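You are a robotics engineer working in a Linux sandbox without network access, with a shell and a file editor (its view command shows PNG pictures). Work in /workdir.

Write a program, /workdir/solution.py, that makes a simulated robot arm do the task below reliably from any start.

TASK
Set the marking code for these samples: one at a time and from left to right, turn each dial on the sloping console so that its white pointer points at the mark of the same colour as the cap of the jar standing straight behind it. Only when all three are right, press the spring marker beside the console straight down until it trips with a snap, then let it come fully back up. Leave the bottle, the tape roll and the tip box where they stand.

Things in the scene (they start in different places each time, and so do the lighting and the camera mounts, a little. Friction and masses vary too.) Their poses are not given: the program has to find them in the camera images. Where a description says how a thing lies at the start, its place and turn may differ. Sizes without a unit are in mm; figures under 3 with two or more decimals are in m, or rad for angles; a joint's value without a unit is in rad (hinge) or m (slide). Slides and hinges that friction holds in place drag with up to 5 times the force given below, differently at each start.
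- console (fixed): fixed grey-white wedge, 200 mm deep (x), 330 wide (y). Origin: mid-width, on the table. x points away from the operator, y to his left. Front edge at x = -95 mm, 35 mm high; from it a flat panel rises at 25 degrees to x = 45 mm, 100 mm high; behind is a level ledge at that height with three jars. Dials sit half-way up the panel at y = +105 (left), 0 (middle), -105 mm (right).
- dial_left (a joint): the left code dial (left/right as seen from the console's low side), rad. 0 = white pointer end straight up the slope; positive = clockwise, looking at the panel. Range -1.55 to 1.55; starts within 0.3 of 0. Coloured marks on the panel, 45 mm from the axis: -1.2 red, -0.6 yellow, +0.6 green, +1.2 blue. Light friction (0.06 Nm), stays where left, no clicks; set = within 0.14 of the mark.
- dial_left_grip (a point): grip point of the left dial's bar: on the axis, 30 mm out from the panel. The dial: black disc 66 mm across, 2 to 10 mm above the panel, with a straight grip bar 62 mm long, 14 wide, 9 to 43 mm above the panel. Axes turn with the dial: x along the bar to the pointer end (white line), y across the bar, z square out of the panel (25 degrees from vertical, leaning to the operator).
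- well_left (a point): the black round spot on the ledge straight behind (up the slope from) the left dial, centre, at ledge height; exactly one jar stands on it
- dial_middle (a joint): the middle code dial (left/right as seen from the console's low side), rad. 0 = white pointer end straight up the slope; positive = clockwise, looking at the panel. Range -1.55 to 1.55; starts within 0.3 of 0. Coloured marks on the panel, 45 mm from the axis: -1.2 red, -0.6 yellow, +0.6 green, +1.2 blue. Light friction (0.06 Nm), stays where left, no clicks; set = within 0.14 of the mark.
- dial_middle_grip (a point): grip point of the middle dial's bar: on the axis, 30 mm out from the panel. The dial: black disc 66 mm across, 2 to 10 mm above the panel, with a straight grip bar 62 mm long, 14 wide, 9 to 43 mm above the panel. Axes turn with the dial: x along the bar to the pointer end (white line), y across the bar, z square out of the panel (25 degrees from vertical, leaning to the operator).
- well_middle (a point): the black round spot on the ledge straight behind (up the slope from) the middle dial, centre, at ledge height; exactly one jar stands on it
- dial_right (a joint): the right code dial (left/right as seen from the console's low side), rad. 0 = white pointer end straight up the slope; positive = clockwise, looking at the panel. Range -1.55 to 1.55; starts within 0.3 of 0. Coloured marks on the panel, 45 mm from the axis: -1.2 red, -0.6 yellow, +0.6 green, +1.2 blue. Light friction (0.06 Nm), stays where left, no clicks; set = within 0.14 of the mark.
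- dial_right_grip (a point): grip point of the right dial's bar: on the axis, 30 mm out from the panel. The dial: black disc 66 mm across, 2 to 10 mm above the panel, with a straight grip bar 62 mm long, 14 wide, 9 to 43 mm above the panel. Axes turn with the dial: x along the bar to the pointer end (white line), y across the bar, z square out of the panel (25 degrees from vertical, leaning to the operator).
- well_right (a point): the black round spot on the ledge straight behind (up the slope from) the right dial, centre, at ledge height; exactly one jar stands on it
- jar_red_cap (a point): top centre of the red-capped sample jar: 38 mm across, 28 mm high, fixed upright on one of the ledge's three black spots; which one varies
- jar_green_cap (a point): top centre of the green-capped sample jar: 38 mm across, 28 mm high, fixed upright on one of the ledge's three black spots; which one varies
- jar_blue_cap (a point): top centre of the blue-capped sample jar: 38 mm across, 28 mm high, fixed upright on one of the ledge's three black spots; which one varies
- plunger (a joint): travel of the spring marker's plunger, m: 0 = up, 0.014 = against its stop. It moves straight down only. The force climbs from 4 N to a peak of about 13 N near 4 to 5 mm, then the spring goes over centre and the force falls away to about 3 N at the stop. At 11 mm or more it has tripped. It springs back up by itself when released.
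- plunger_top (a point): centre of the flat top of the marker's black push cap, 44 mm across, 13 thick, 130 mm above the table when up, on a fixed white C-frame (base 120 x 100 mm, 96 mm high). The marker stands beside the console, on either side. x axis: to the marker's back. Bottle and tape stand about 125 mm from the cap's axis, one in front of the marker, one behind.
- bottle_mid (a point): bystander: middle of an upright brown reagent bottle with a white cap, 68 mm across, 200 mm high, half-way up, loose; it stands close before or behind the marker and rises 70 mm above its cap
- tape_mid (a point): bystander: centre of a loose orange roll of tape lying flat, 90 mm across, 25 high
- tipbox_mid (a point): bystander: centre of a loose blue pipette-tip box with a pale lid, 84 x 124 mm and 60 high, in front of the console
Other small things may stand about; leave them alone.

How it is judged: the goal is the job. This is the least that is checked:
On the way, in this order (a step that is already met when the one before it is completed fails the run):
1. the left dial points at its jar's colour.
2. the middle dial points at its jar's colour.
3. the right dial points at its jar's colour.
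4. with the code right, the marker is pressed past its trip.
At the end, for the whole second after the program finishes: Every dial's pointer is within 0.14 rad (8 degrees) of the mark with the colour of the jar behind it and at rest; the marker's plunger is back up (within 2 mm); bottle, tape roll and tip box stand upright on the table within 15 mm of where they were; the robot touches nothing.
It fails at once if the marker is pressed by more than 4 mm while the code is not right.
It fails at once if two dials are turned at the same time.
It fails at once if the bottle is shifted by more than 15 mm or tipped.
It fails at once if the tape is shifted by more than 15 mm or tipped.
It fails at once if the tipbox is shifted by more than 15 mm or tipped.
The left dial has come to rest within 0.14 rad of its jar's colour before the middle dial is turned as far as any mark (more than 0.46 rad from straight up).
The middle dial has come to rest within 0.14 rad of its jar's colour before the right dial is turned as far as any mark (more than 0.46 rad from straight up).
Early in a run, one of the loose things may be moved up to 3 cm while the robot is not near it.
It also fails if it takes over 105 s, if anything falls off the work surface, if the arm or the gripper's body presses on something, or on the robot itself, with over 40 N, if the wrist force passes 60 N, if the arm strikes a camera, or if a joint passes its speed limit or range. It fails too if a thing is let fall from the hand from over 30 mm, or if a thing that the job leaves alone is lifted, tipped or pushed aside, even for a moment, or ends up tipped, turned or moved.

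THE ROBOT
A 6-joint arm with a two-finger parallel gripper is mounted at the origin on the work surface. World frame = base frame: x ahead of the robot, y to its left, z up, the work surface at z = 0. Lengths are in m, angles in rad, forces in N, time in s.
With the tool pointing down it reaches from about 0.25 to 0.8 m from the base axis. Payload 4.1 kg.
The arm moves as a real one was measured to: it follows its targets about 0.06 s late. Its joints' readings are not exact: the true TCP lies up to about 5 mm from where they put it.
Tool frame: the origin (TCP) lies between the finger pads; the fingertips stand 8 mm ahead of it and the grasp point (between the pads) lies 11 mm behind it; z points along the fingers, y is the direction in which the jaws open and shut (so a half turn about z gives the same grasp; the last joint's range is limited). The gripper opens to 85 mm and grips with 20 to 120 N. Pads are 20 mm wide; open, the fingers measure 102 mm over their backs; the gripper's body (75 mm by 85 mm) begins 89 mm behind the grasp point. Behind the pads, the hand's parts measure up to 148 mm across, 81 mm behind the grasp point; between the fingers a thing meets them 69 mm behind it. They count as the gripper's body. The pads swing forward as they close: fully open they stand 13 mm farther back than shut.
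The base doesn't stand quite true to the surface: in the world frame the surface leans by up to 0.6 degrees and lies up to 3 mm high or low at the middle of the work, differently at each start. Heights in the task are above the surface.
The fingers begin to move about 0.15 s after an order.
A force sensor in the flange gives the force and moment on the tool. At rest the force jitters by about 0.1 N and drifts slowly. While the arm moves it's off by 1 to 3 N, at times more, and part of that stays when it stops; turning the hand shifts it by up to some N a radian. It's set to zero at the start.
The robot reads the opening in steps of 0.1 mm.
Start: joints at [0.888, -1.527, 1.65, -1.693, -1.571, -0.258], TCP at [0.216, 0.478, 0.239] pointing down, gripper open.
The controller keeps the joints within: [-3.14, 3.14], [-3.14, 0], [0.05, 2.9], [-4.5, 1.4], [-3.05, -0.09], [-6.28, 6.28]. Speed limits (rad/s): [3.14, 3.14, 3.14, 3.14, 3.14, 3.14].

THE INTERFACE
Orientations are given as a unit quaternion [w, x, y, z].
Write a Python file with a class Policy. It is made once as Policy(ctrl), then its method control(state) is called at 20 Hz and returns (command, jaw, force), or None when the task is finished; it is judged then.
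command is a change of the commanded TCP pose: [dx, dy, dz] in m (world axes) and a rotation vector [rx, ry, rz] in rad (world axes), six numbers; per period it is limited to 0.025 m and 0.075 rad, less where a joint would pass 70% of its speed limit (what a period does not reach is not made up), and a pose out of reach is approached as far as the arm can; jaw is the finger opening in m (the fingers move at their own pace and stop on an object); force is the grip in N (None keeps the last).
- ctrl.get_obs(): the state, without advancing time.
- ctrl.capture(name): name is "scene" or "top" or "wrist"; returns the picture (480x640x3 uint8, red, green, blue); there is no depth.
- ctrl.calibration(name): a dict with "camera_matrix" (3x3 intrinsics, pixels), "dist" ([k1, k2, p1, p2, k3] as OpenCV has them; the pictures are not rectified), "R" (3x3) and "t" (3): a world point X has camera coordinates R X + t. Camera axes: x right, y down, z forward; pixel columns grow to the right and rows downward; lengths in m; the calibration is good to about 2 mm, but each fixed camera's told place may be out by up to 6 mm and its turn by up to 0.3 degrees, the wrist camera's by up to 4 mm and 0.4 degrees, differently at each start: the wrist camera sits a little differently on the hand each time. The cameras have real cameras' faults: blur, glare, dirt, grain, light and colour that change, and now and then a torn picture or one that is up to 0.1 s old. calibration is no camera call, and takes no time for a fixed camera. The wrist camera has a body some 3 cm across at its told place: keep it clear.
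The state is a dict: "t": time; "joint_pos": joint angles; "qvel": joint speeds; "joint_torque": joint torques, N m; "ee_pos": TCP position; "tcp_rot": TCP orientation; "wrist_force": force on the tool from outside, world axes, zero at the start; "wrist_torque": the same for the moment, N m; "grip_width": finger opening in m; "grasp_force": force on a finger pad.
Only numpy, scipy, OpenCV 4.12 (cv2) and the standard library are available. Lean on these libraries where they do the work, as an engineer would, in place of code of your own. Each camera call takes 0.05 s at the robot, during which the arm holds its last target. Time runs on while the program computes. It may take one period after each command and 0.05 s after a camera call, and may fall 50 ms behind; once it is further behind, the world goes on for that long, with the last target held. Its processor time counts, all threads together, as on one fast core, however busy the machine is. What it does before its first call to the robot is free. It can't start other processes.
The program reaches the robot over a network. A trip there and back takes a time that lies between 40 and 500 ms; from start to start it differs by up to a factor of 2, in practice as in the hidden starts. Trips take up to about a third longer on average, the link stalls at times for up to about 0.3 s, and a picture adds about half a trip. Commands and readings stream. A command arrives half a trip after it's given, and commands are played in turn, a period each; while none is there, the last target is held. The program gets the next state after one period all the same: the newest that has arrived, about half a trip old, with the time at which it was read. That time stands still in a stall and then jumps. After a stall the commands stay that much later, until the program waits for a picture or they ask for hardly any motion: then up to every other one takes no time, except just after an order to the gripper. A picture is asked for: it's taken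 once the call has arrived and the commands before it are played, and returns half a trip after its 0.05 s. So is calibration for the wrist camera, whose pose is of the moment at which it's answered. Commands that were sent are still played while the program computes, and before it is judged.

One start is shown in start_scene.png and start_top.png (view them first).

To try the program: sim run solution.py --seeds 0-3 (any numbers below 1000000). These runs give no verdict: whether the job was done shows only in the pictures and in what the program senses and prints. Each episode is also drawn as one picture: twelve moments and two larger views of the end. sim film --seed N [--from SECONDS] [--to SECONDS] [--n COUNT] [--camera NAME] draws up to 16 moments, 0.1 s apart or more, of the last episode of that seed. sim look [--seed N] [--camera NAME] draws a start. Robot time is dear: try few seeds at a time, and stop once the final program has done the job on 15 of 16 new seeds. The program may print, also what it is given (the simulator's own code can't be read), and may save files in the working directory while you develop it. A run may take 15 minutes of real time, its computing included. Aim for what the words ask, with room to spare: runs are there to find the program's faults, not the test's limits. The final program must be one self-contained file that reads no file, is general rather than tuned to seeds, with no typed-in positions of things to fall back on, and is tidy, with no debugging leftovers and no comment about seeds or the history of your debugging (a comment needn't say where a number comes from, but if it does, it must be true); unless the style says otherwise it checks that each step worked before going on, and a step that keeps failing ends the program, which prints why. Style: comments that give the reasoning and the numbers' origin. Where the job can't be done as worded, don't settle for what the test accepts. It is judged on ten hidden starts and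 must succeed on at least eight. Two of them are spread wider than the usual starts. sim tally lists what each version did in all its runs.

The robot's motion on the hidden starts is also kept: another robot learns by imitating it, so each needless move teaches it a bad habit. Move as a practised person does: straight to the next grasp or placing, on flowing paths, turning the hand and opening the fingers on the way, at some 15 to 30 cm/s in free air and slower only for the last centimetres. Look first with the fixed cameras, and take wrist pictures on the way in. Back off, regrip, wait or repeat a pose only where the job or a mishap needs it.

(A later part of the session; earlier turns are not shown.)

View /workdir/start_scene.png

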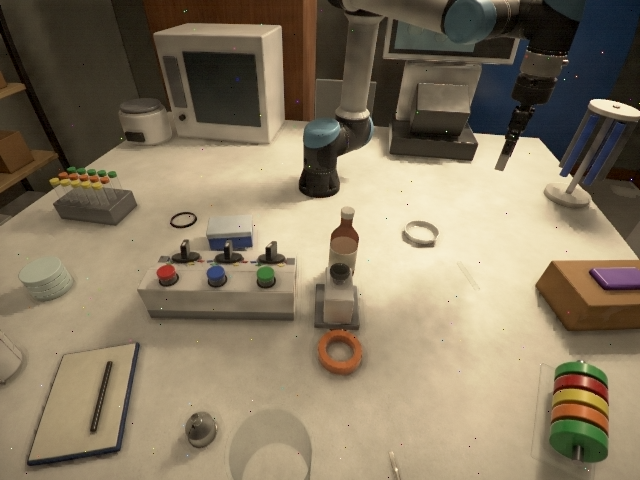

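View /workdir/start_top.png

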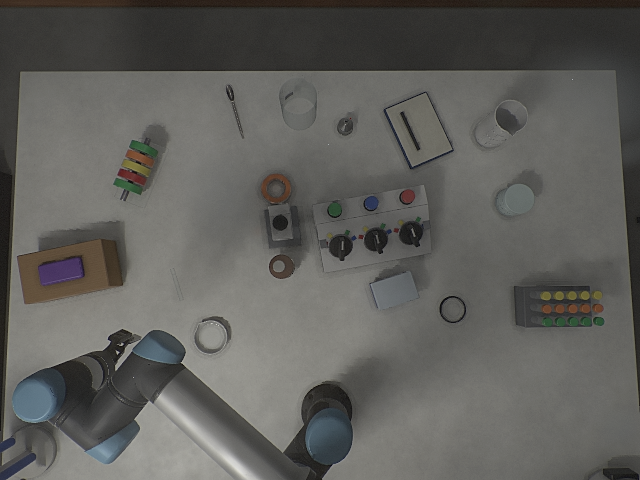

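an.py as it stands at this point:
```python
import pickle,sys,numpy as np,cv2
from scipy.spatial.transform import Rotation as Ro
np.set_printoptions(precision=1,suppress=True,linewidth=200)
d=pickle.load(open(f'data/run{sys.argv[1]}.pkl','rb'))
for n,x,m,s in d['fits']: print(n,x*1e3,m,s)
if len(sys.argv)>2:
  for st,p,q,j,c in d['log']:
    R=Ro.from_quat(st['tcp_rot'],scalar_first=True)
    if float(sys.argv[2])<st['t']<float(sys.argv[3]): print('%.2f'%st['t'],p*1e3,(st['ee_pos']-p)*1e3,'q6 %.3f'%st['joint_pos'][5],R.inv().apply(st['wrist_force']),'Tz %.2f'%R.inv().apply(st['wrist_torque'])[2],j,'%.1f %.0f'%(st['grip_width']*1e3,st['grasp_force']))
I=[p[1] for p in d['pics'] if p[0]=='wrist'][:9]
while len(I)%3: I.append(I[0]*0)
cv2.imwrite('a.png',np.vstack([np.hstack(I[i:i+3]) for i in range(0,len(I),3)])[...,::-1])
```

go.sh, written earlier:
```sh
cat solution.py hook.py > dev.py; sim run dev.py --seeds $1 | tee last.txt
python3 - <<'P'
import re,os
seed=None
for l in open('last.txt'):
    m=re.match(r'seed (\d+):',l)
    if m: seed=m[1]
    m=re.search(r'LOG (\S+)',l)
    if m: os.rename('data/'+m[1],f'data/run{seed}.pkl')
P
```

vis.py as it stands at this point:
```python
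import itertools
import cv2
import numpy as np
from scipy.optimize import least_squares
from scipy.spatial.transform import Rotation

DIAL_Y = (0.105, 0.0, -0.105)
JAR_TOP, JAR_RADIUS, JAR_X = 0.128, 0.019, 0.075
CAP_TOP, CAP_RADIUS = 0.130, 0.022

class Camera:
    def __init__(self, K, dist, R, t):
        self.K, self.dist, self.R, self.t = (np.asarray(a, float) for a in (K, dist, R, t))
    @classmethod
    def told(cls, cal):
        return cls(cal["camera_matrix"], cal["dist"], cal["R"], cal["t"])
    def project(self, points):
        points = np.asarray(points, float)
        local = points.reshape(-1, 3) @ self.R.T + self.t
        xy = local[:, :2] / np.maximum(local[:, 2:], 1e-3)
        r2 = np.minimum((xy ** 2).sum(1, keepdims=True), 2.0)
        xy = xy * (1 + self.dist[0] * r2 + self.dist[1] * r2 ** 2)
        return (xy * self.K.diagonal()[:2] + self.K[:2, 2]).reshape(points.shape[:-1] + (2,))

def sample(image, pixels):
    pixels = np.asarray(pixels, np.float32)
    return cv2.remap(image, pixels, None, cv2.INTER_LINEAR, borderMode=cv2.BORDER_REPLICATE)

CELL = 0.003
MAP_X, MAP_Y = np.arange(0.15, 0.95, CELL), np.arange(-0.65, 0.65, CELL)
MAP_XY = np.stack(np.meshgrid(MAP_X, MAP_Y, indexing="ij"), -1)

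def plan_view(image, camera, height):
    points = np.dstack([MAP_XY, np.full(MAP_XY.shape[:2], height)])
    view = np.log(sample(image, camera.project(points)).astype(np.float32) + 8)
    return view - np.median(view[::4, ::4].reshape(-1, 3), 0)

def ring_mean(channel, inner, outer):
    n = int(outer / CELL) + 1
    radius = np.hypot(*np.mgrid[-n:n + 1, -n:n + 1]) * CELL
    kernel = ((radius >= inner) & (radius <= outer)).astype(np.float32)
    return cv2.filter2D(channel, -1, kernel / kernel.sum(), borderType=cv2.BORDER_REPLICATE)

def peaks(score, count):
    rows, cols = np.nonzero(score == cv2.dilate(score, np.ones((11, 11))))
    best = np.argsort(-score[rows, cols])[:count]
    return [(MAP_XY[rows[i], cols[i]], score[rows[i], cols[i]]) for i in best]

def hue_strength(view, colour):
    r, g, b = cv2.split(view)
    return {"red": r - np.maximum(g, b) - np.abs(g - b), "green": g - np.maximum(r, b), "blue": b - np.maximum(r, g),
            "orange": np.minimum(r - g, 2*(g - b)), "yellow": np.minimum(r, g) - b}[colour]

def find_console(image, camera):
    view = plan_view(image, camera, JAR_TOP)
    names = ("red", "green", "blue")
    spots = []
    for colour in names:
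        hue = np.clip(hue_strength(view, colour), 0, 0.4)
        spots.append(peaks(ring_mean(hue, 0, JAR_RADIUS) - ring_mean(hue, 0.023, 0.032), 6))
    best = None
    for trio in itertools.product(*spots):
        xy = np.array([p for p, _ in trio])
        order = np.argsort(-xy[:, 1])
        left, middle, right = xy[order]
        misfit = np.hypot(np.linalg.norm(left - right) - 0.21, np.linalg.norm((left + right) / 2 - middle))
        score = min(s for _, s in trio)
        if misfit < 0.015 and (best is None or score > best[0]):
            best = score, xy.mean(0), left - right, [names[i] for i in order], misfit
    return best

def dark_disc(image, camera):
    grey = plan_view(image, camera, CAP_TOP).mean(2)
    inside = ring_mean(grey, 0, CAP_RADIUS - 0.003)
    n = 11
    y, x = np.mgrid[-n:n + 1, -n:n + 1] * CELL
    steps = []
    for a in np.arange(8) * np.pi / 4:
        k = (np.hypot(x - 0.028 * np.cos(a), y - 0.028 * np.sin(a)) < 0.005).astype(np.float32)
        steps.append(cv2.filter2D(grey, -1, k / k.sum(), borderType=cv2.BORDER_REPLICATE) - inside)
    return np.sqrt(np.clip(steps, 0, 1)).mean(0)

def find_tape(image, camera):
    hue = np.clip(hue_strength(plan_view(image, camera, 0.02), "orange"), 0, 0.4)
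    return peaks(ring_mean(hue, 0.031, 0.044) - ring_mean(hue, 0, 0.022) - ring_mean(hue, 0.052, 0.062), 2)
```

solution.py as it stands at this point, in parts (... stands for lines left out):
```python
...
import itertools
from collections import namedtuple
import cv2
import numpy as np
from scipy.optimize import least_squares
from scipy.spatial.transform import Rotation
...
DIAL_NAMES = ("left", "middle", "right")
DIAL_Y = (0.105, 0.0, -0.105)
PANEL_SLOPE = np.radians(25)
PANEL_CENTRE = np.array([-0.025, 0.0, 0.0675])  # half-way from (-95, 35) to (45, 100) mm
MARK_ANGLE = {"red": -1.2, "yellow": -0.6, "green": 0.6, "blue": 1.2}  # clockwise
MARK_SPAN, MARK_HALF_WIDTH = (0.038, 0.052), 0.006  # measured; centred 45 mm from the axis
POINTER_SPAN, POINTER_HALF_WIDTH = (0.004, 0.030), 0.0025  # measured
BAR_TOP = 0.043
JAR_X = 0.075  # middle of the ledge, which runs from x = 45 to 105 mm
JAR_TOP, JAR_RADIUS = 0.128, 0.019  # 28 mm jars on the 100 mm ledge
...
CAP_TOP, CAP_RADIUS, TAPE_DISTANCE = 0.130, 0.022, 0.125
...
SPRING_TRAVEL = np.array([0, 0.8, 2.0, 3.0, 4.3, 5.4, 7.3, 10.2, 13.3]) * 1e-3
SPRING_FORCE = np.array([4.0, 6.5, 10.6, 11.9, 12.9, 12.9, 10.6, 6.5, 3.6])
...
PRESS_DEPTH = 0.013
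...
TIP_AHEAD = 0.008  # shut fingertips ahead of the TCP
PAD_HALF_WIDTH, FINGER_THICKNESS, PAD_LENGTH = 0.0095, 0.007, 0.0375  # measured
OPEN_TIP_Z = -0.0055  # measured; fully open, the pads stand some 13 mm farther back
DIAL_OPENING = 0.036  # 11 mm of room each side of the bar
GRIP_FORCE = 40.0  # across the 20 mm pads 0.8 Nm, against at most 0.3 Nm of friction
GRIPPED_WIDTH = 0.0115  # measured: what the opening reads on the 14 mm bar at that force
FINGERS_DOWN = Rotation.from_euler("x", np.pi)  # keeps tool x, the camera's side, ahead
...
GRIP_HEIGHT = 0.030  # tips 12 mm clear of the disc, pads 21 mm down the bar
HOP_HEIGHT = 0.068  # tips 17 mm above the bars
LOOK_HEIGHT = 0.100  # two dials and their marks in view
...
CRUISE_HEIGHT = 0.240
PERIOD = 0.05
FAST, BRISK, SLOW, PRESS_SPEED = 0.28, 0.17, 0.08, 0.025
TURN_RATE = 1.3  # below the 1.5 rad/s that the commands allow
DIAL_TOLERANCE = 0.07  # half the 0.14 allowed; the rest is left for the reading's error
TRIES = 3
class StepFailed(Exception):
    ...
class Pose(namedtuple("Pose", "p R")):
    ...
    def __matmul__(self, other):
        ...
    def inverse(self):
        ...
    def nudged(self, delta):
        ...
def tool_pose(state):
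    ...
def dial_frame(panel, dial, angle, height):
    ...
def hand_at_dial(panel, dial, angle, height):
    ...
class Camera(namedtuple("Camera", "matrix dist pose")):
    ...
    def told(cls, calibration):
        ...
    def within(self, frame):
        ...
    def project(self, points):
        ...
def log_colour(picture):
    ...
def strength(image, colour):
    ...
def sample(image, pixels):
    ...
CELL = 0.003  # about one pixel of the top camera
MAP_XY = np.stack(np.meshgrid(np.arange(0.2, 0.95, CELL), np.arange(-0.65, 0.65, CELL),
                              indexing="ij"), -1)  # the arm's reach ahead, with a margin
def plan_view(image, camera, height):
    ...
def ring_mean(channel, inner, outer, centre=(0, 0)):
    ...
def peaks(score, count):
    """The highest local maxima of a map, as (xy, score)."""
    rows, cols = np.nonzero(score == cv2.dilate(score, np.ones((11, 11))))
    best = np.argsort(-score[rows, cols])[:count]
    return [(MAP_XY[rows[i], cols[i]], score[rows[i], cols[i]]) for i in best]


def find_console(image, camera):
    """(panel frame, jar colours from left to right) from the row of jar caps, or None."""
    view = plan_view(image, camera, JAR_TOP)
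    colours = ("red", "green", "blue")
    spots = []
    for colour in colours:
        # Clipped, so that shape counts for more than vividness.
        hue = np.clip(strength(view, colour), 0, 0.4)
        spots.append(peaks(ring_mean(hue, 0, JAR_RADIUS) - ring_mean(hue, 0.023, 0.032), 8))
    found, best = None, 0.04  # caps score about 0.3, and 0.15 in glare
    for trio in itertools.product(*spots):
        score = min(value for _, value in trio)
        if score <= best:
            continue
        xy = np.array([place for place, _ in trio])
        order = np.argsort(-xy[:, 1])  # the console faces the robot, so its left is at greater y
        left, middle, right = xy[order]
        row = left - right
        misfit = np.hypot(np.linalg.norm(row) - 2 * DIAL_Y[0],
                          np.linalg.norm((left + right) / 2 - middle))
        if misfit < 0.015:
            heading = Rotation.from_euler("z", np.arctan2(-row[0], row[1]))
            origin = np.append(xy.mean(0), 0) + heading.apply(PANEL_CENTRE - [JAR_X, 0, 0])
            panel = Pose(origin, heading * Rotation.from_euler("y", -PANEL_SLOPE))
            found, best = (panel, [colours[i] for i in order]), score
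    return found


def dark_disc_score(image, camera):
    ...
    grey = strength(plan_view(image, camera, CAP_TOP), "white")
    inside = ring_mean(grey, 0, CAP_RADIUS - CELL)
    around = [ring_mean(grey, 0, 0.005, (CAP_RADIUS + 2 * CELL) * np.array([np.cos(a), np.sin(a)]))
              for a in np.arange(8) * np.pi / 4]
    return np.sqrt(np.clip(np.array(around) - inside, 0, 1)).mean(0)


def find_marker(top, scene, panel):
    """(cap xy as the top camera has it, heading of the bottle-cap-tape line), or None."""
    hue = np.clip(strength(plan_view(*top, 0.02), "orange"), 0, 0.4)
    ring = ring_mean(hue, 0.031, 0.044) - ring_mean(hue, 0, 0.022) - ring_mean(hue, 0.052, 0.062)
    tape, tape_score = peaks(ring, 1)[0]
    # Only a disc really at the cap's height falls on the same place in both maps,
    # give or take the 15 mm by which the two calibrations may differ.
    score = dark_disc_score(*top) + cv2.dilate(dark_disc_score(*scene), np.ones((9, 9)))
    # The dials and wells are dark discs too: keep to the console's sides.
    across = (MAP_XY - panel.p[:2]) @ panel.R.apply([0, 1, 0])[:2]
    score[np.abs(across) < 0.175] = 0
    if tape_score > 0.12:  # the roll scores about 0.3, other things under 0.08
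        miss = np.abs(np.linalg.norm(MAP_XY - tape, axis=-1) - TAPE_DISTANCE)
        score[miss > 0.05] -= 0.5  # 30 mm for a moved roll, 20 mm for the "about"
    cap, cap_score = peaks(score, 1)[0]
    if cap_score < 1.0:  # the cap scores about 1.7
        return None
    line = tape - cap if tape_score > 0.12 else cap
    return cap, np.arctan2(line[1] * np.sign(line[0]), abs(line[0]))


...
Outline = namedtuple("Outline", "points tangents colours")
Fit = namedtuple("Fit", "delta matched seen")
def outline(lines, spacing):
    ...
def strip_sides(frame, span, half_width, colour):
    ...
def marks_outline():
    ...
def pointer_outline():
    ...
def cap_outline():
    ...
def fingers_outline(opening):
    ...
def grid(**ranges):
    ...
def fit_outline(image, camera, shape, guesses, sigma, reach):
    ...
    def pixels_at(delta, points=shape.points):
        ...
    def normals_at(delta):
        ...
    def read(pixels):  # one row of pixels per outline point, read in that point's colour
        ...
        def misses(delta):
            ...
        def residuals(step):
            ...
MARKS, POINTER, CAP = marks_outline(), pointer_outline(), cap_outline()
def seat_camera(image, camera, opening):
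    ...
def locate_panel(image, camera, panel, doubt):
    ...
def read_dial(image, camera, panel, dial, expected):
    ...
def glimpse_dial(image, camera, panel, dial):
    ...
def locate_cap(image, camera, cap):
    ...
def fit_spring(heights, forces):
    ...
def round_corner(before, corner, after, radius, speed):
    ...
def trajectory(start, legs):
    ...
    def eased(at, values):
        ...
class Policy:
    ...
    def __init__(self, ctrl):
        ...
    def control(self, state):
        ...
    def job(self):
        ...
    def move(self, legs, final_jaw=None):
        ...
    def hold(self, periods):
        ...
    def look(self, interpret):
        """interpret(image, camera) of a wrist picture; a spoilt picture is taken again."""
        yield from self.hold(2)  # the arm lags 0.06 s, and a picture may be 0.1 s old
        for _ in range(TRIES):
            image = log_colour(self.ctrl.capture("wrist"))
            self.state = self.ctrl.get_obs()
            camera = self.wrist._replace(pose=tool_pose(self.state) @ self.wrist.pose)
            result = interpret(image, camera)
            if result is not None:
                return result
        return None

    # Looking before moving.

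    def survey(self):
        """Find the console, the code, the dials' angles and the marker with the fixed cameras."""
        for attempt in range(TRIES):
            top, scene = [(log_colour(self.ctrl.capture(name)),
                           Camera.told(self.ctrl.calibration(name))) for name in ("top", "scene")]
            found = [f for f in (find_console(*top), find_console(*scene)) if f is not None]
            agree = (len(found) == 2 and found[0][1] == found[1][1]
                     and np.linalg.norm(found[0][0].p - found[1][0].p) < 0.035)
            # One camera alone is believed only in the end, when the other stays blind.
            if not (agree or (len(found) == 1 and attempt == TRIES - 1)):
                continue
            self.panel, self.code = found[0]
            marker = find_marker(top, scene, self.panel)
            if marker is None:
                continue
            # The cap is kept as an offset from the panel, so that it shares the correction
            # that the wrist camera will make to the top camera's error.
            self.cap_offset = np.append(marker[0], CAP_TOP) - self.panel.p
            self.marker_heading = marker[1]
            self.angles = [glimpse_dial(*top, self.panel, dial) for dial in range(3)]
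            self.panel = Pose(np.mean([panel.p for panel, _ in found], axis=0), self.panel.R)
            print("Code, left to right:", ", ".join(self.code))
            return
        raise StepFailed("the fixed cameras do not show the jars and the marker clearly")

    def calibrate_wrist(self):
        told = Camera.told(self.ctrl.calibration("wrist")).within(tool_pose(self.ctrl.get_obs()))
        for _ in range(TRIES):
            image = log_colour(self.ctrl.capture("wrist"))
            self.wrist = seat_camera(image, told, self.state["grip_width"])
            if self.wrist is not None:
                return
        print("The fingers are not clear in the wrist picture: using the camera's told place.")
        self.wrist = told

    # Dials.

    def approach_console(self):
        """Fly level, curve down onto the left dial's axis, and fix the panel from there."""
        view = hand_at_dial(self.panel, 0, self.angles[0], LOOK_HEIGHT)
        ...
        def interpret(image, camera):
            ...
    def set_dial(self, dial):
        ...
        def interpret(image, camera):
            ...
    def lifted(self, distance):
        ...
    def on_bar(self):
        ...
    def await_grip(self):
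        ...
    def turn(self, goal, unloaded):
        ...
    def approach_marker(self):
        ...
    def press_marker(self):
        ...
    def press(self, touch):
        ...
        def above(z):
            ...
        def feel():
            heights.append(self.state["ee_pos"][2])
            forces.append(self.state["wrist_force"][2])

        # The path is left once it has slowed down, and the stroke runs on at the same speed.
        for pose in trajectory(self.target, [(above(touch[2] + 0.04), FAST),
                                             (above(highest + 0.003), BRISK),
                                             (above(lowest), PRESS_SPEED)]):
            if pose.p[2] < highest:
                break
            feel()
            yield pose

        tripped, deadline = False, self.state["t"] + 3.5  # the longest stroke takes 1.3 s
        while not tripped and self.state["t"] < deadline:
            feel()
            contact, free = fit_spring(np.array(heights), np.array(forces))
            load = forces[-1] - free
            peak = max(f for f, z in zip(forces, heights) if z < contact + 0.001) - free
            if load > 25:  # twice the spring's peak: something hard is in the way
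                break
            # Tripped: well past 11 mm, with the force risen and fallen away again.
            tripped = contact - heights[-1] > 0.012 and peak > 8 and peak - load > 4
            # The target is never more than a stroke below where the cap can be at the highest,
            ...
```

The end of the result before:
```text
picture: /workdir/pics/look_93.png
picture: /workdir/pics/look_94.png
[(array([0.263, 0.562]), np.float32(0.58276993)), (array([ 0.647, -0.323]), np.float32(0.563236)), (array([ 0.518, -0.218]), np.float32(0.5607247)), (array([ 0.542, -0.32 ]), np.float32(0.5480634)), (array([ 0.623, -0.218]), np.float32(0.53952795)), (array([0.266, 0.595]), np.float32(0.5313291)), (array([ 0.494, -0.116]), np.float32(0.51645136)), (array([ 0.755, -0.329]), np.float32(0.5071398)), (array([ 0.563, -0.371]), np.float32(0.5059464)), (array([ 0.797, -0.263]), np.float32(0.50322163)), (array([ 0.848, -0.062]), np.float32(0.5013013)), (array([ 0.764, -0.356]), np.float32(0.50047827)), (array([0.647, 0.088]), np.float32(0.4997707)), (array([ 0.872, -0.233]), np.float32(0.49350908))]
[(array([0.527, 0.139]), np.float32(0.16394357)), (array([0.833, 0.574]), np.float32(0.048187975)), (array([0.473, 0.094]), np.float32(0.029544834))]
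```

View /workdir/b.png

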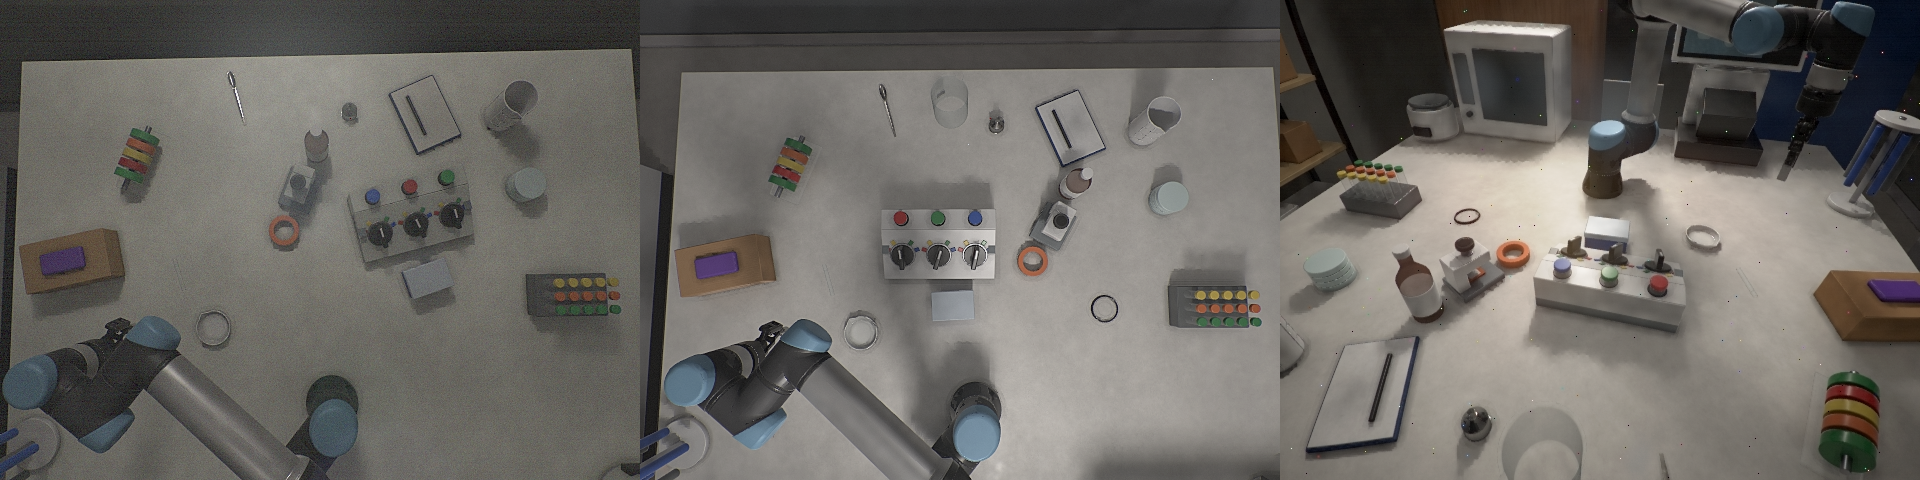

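```bash
cd /workdir; python3 - <<'E'
s=open('solution.py').read()
def rep(a,b):
    global s
    assert s.count(a)==1,a
    s=s.replace(a,b)
rep('''def find_console(image, camera):
    """(panel frame, jar colours from left to right) from the row of jar caps, or None."""''','''Sighting = namedtuple("Sighting", "panel code score")


def find_console(image, camera):
    """The panel frame and the jars' colours, left to right, from the row of caps, or None."""''')
rep("found, best = (panel, [colours[i] for i in order]), score","found, best = Sighting(panel, [colours[i] for i in order], score), score")
rep('''def find_marker(top, scene, panel):
    """(cap xy as the top camera has it, heading of the bottle-cap-tape line), or None."""
    hue = np.clip(strength(plan_view(*top, 0.02), "orange"), 0, 0.4)
    ring = ring_mean(hue, 0.031, 0.044) - ring_mean(hue, 0, 0.022) - ring_mean(hue, 0.052, 0.062)
    tape, tape_score = peaks(ring, 1)[0]
''','''def find_tape(image, camera):
    """Centre of the orange ring, 90 mm across, or None."""
    hue = np.clip(strength(plan_view(image, camera, 0.02), "orange"), 0, 0.4)
    ring = ring_mean(hue, 0.031, 0.044) - ring_mean(hue, 0, 0.022) - ring_mean(hue, 0.052, 0.062)
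    centre, score = peaks(ring, 1)[0]
    return centre if score > 0.12 else None  # the roll scores about 0.35, and 0.16 in glare


def find_marker(top, scene, panel):
    """(cap xy as the top camera has it, heading of the bottle-cap-tape line), or None."""
    tape = find_tape(*top)
    if tape is None:
        tape = find_tape(*scene)
''')
rep("    if tape_score > 0.12:  # the roll scores about 0.3, other things under 0.08\n","    if tape is not None:\n")
rep("if cap_score < 1.0:  # the cap scores about 1.7","if cap_score < 0.85:  # the cap scores 0.9 per camera, and 0.5 in glare")
rep("line = tape - cap if tape_score > 0.12 else cap","line = cap if tape is None else tape - cap  # the marker roughly faces the robot")
a=s.index("        for attempt in range(TRIES):\n            top, scene"); b=s.index("            marker = find_marker(top")
s=s[:a]+'''        for _ in range(TRIES):
            top, scene = [(log_colour(self.ctrl.capture(name)),
                           Camera.told(self.ctrl.calibration(name))) for name in ("top", "scene")]
            found = [f for f in (find_console(*top), find_console(*scene)) if f is not None]
            if not found:
                continue
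            best = max(found, key=lambda f: f.score)
            found = [f for f in found if f.code == best.code
                     and np.linalg.norm(f.panel.p - best.panel.p) < 0.035]
            # Glare can dazzle one camera; the other is believed alone if it sees clearly.
            if len(found) < 2 and best.score < 0.1:
                continue
            self.panel, self.code, _ = found[0]
'''+s[b:]
rep("np.mean([panel.p for panel, _ in found], axis=0)","np.mean([f.panel.p for f in found], axis=0)")
rep("can be at the highest","can be at the highest")
open('solution.py','w').write(s)
E
for s in 114 115 116 117; do f=$(sim look --seed $s --camera top | cut -d' ' -f2); cmp -s $f pics/look_28.png && echo hazy=$s; done
cat > sm.py <<'E'
import pickle,sys,numpy as np
from solution import fit_spring
np.set_printoptions(precision=1,suppress=True,linewidth=200)
for s in sys.argv[1:]:
    d=pickle.load(open(f'data/run{s}.pkl','rb')); L=d['log']
    C=np.array([l[4] for l in L[:-1]])
    print(s,' '.join('%s:%d/%d'%(n[0],m,k) for n,x,m,k in d['fits']),'| pics',len(d['pics']),'cmd %.3f %.3f'%(np.linalg.norm(C[:,:3],axis=1).max(),np.linalg.norm(C[:,3:],axis=1).max()))
    T=[l for l in L[-75:] if l[0]['grip_width']<.002]; z=np.array([l[0]['ee_pos'][2] for l in T]); f=np.array([l[0]['wrist_force'][2] for l in T]); k=z.argmin()
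    c,_=fit_spring(z[:k+1],f[:k+1]); cz=np.array([l[1][2] for l in T])
    m=[x for n,x,_,_ in d['fits'] if n=='marks']
    print('    contact vs expected %.1f'%((c-(L[-1][1][2]-.05))*1e3),'cmd depth %.1f'%((c-cz.min())*1e3),'cap',[x[:3]*1e3 for n,x,_,_ in d['fits'] if n=='cap'],'marks',m[0][:3]*1e3, 'fing',d['fits'][0][1][:3]*1e3)
E
bash go.sh 113,123,128,155 | grep -v drawn; python3 sm.py 113 123 128 155
```

```text
hazy=115
seed 113: ran (21.25 s, 0.09 s of it while the program computed)
  peaks (forces smoothed over 0.04 s; joint_speed as a share of its limit): {'wrist_N': 20.06, 'joint_speed': 0.41}
  printed:
    Code, left to right: red, green, blue
    The left dial reads -1.198 for red (-1.2).
    The middle dial reads +0.597 for green (+0.6).
    The right dial reads +1.203 for blue (+1.2).
    The marker tripped: 12.5 mm of travel, 13.2 N at the peak.
    Done: code set and marker tripped.
    LOG r710128.pkl
seed 123: ran (22.55 s, 0.13 s of it while the program computed)
  peaks (forces smoothed over 0.04 s; joint_speed as a share of its limit): {'wrist_N': 18.77, 'joint_speed': 0.5}
  printed:
    Code, left to right: blue, red, green
    The left dial reads +1.192 for blue (+1.2).
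    The middle dial reads -1.188 for red (-1.2).
    The right dial reads +0.598 for green (+0.6).
    The marker tripped: 12.1 mm of travel, 13.0 N at the peak.
    Done: code set and marker tripped.
    LOG r211845.pkl
seed 128: ran (22.17 s, 0.23 s of it while the program computed)
  peaks (forces smoothed over 0.04 s; joint_speed as a share of its limit): {'wrist_N': 25.14, 'joint_speed': 0.53}
  printed:
    Code, left to right: red, green, blue
    The left dial reads -1.185 for red (-1.2).
    The middle dial reads +0.606 for green (+0.6).
    The right dial reads +1.194 for blue (+1.2).
    The marker tripped: 12.4 mm of travel, 13.7 N at the peak.
    Done: code set and marker tripped.
    LOG r841296.pkl
seed 155: ran (18.91 s, 0.17 s of it while the program computed)
  peaks (forces smoothed over 0.04 s; joint_speed as a share of its limit): {'wrist_N': 17.4, 'joint_speed': 0.5}
  printed:
    Code, left to right: green, blue, red
    The left dial reads +0.598 for green (+0.6).
    The middle dial reads +1.202 for blue (+1.2).
    The right dial reads -1.187 for red (-1.2).
    The marker tripped: 12.6 mm of travel, 13.5 N at the peak.
    Done: code set and marker tripped.
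    LOG r508629.pkl
4 run
113 f:177/188 m:126/126 p:40/40 p:40/40 m:67/84 p:40/40 m:124/125 p:40/40 m:46/84 p:40/40 c:55/60 | pics 8 cmd 0.014 0.065
    contact vs expected -0.2 cmd depth 13.2 cap [array([-1.1,  1. , -5.8])] marks [-4.5 -6.9  3.6] fing [4.3 0.6 0.2]
123 f:183/188 m:126/126 p:40/40 p:40/40 m:70/70 p:40/40 m:106/126 p:40/40 m:74/78 p:40/40 c:53/60 | pics 8 cmd 0.014 0.065
    contact vs expected 1.9 cmd depth 13.1 cap [array([ 2.2,  0.4, -5.6])] marks [-1.1 -8.1 -1.2] fing [ 0.4 -0.6 -1.8]
128 f:174/188 m:121/126 p:40/40 p:27/40 m:59/84 p:40/40 m:124/125 p:40/40 m:32/84 p:40/40 c:60/60 | pics 8 cmd 0.014 0.065
    contact vs expected 1.0 cmd depth 13.2 cap [array([-3.2, -2.8, -7.7])] marks [-6.7 -7.9 -1.4] fing [ 3.8  2.2 -0.3]
155 f:180/188 m:126/126 p:40/40 p:40/40 m:106/107 p:40/40 m:78/126 p:37/40 m:70/70 p:40/40 c:51/60 | pics 8 cmd 0.014 0.065
    contact vs expected 0.2 cmd depth 13.1 cap [array([ 1. , -2.6, -4.7])] marks [-7.1 -0.3  3. ] fing [-0.5 -0.4  2.8]
```

```bash
cd /workdir; python3 an.py 128 3.5 15 | awk 'NR<13 || NR%3==0'; sim film --seed 128 --from 3.2 --to 8 --n 12 --camera scene
```

View /workdir/a.png

```text
fing [ 3.8  2.2 -0.3  2.4  0.8  0.9] 174 188
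marks [ -6.7  -7.9  -1.4  -3.4   1.3 -12.9] 121 126
ptr [   0.5    0.    -0.3   -0.     0.  -237.5] 40 40
ptr [  0.7  -0.4   0.4  -0.    0.  205.7] 27 40
marks [ 0.1  0.3  0.8 -2.2  0.1  0.4] 59 84
ptr [  0.2  -0.3  -0.4  -0.    0.  -15.2] 40 40
marks [ 0.3  0.4 -0.3  0.3  1.3 -2.5] 124 125
ptr [ 0.8  0.1  0.9  0.   0.  -6.4] 40 40
marks [ 0.6  0.4  0.4  1.7  0.1 -2.9] 32 84
ptr [0.5 0.8 1.  0.  0.  5.6] 40 40
cap [-3.2 -2.8 -7.7 -0.  -0.  -0. ] 60 60
3.53 [424.   57.2 158.3] [-25.4  12.9  51. ] q6 0.085 [ 5.2  4.8 -0.4] Tz -0.23 0.036 36.0 0
3.71 [424.1  57.2 158.1] [-8.1  2.2 17.5] q6 0.233 [ 6.2  2.4 -0.6] Tz -0.22 0.036 36.0 0
4.29 [425.1  55.8 153.6] [-1.   1.4  4.6] q6 0.343 [6.3 2.2 0.4] Tz -0.21 0.036 36.0 0
4.46 [429.6  50.2 134.3] [-5.5  7.  23.8] q6 0.343 [6.  2.1 0.4] Tz -0.21 0.036 36.0 0
4.60 [437.6  45.6 111.4] [-13.3  11.4  46.2] q6 0.342 [ 6.3  1.4 -0. ] Tz -0.19 0.036 36.0 0
4.78 [444.6  43.5  95.5] [-17.3   9.7  49.8] q6 0.337 [5.7 2.7 0. ] Tz -0.21 0.036 36.0 0
4.89 [446.6  43.   91. ] [-14.8   5.6  36.7] q6 0.331 [ 6.6  2.9 -0. ] Tz -0.24 0.0 36.0 0
5.05 [446.7  43.   90.9] [-6.3  1.7 14. ] q6 0.326 [6.3 2.2 0.9] Tz -0.21 0.0 36.0 0
5.17 [446.7  43.   90.9] [-1.6  0.4  3.1] q6 0.325 [6.3 2.6 0.9] Tz -0.23 0.0 36.0 0
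5.38 [446.7  43.   90.9] [-0.  -0.  -0.1] q6 0.324 [5.8 2.6 0.2] Tz -0.22 0.0 25.1 0
5.50 [446.7  43.   90.9] [0.1 0.1 0.2] q6 0.324 [  1.5   2.8 -10.5] Tz -0.28 0.0 11.5 41
5.65 [446.7  43.   90.9] [0.  0.2 0.2] q6 0.324 [ 2.7  2.5 -8.2] Tz -0.29 0.0 11.5 41
5.79 [446.7  43.   90.9] [0.1 0.2 0.2] q6 0.324 [ 2.9  2.8 -8.2] Tz -0.27 0.0 11.5 41
5.96 [446.7  43.   90.9] [0.1 0.2 0.2] q6 0.276 [ 3.4  1.6 -7.6] Tz 0.09 0.0 11.5 41
6.11 [446.7  43.   90.9] [0.  0.1 0.2] q6 0.116 [ 2.5  2.5 -8.8] Tz 0.06 0.0 11.5 41
6.28 [446.7  43.   90.9] [0.  0.1 0.2] q6 -0.100 [ 1.3  2.8 -8. ] Tz 0.06 0.0 11.5 41
6.41 [446.7  43.   90.9] [0.  0.1 0.2] q6 -0.274 [ 0.9  2.5 -8.1] Tz 0.08 0.0 11.5 41
6.56 [446.7  43.   90.9] [0.  0.  0.2] q6 -0.469 [-0.4  2.1 -8.3] Tz 0.13 0.0 11.5 41
6.72 [446.7  43.   90.9] [ 0.  -0.   0.2] q6 -0.685 [-1.2  1.4 -8.9] Tz 0.12 0.0 11.5 41
6.88 [446.7  43.   90.9] [ 0.  -0.1  0.2] q6 -0.880 [-0.6  1.2 -8.5] Tz 0.13 0.0 11.5 41
7.02 [446.7  43.   90.9] [ 0.1 -0.1  0.2] q6 -1.042 [-1.7  0.9 -9.2] Tz 0.18 0.036 11.5 41
7.54 [446.   43.2  92.4] [ 0.7 -0.2 -1.5] q6 -1.113 [0.9 2.  0.1] Tz -0.13 0.036 36.0 0
7.65 [439.7  44.8 106.4] [  7.   -1.8 -15.5] q6 -1.113 [ 1.1  2.2 -0.1] Tz -0.13 0.036 36.0 0
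7.84 [430.9  41.  122.5] [ 15.7   2.1 -31.3] q6 -1.113 [1.  1.8 0.9] Tz -0.11 0.036 36.0 0
8.01 [424.6  24.1 125.5] [ 17.5  20.1 -25.2] q6 -1.112 [1.1 1.3 0.6] Tz -0.10 0.036 36.0 0
8.14 [419.    4.3 125.6] [15.6 39.6 -8.7] q6 -1.094 [ 2.1  0.8 -0.7] Tz -0.10 0.036 36.0 0
8.27 [413.4 -15.4 125.6] [15.  50.5 -0.9] q6 -1.028 [1.3 1.6 1. ] Tz -0.13 0.036 36.0 0
8.45 [407.8 -35.1 125.7] [14.6 51.2 -0.1] q6 -0.904 [2.6 2.  0.6] Tz -0.16 0.036 36.0 0
8.62 [406.  -50.8 120.3] [10.2 45.   5.4] q6 -0.765 [ 2.2  2.6 -0.1] Tz -0.17 0.036 36.0 0
8.77 [412.7 -56.1 103.2] [-2.2 30.7 22.5] q6 -0.640 [3.3 3.7 0.2] Tz -0.18 0.036 36.0 0
8.92 [417.3 -57.4  92.9] [-11.2  13.3  31.5] q6 -0.525 [ 3.9  3.3 -1.1] Tz -0.21 0.036 36.0 0
9.07 [418.  -57.6  91.4] [-8.8  3.  20.9] q6 -0.466 [ 5.2  3.4 -0.4] Tz -0.20 0.0 36.0 0
9.21 [418.  -57.6  91.4] [-2.7  0.7  5.8] q6 -0.454 [3.3 2.4 1.2] Tz -0.20 0.0 36.0 0
9.37 [418.  -57.6  91.4] [-0.2  0.1  0.1] q6 -0.452 [4.5 2.8 0.2] Tz -0.21 0.0 36.0 0
9.52 [418.  -57.6  91.4] [-0. -0. -0.] q6 -0.451 [4.8 2.6 0.4] Tz -0.21 0.0 17.6 0
9.62 [417.9 -57.6  91.4] [0.1 0.4 0.1] q6 -0.451 [ -1.3  -3.  -16.5] Tz -0.20 0.0 11.5 41
9.82 [417.9 -57.6  91.4] [0.1 0.4 0.1] q6 -0.451 [ -0.9  -3.2 -15.1] Tz -0.19 0.0 11.5 41
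9.94 [417.9 -57.6  91.4] [0.1 0.4 0.1] q6 -0.447 [  0.1  -2.3 -12. ] Tz -0.36 0.0 11.5 41
10.12 [417.9 -57.6  91.4] [0.1 0.5 0.1] q6 -0.342 [ 0.9 -2.  -9.8] Tz -0.41 0.0 11.5 40
10.26 [417.9 -57.6  91.4] [0.1 0.5 0.1] q6 -0.167 [ 1.5 -1.9 -9.4] Tz -0.40 0.0 11.5 40
10.39 [417.9 -57.6  91.4] [0.1 0.6 0.1] q6 0.006 [-0.6 -2.4 -9.8] Tz -0.37 0.0 11.5 40
10.56 [417.9 -57.6  91.4] [0.1 0.6 0.1] q6 0.217 [ 0.  -2.9 -9.5] Tz -0.38 0.036 11.5 40
10.72 [417.8 -57.5  91.7] [ 0.3  0.6 -0.2] q6 0.340 [ 0.6 -2.8 -9.3] Tz -0.35 0.036 11.5 40
11.29 [413.8 -56.4 100.7] [ 4.1 -1.2 -9.2] q6 0.354 [7.4 1.5 0.4] Tz -0.20 0.036 36.0 0
11.41 [404.6 -57.3 119.2] [ 13.3  -0.3 -27.7] q6 0.354 [7.4 1.7 0.5] Tz -0.19 0.036 36.0 0
11.60 [396.7 -74.1 125.7] [ 17.4  17.6 -26.6] q6 0.351 [7.5 1.2 2.6] Tz -0.19 0.036 36.0 0
11.62 [389.8 -98.5 125.8] [ 23.1  42.3 -23.9] q6 0.349 [6.7 0.8 1.1] Tz -0.17 0.036 36.0 0
11.88 [ 383.  -123.   125.7] [19.  61.9 -2.2] q6 0.266 [7.3 1.7 1. ] Tz -0.19 0.036 36.0 0
12.03 [ 377.7 -145.6  123.5] [18.7 70.   2.2] q6 0.107 [6.2 1.6 0.9] Tz -0.19 0.036 36.0 0
12.12 [ 381.7 -155.9  109.1] [10.4 65.4 16.8] q6 -0.043 [ 6.7  2.2 -0. ] Tz -0.20 0.036 36.0 0
12.33 [ 388.1 -157.9   94.7] [-5.5 33.2 31. ] q6 -0.387 [5.9 2.2 1. ] Tz -0.21 0.036 36.0 0
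12.49 [ 389.6 -158.4   91.2] [-11.6  10.8  31.2] q6 -0.601 [ 5.2  3.3 -0.2] Tz -0.22 0.0 36.0 0
12.63 [ 389.7 -158.4   91.1] [-7.3  2.1 17. ] q6 -0.653 [4.2 3.1 0.8] Tz -0.19 0.0 36.0 0
12.76 [ 389.7 -158.4   91.1] [-2.3  0.6  4.7] q6 -0.645 [4.1 2.4 1.1] Tz -0.20 0.0 36.0 0
12.76 [ 389.7 -158.4   91.1] [-2.3  0.6  4.7] q6 -0.645 [4.1 2.4 1.1] Tz -0.20 0.0 36.0 0
13.09 [ 389.6 -158.3   91.1] [ 0.3  0.6 -0.1] q6 -0.640 [ -3.3 -11.  -32.2] Tz -0.46 0.0 11.7 36
13.23 [ 389.6 -158.3   91.2] [0.3 0.6 0. ] q6 -0.640 [ -1.   -8.1 -19.9] Tz -0.42 0.0 11.6 41
13.39 [ 389.6 -158.2   91.2] [ 0.4  0.6 -0. ] q6 -0.640 [ -1.1  -8.1 -19.4] Tz -0.42 0.0 11.6 41
13.47 [ 389.5 -158.2   91.3] [ 0.4  0.5 -0.1] q6 -0.639 [ -0.5  -7.6 -17.3] Tz -0.46 0.0 11.6 41
13.69 [ 389.5 -158.2   91.3] [ 0.3  0.7 -0.1] q6 -0.531 [  1.6  -5.9 -10.1] Tz -0.52 0.0 11.6 40
13.83 [ 389.5 -158.2   91.3] [ 0.3  0.8 -0. ] q6 -0.356 [ 1.7 -6.1 -9.2] Tz -0.49 0.0 11.6 40
13.99 [ 389.5 -158.2   91.3] [ 0.3  0.9 -0.1] q6 -0.150 [ 1.6 -6.3 -7. ] Tz -0.49 0.0 11.6 40
14.14 [ 389.5 -158.2   91.3] [ 0.4  1.  -0.1] q6 0.045 [-0.9 -7.3 -8. ] Tz -0.46 0.0 11.6 40
14.30 [ 389.5 -158.2   91.3] [ 0.4  1.1 -0. ] q6 0.250 [-3.1 -7.3 -8.2] Tz -0.39 0.0 11.6 40
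14.44 [ 389.5 -158.2   91.3] [0.5 1.1 0. ] q6 0.433 [-4.3 -7.4 -8.2] Tz -0.40 0.036 11.6 40
14.59 [ 389.4 -158.1   91.6] [ 0.7  1.1 -0.2] q6 0.581 [-4.5 -6.5 -7.9] Tz -0.38 0.036 11.6 40
picture: /workdir/pics/part_0_128.png
```

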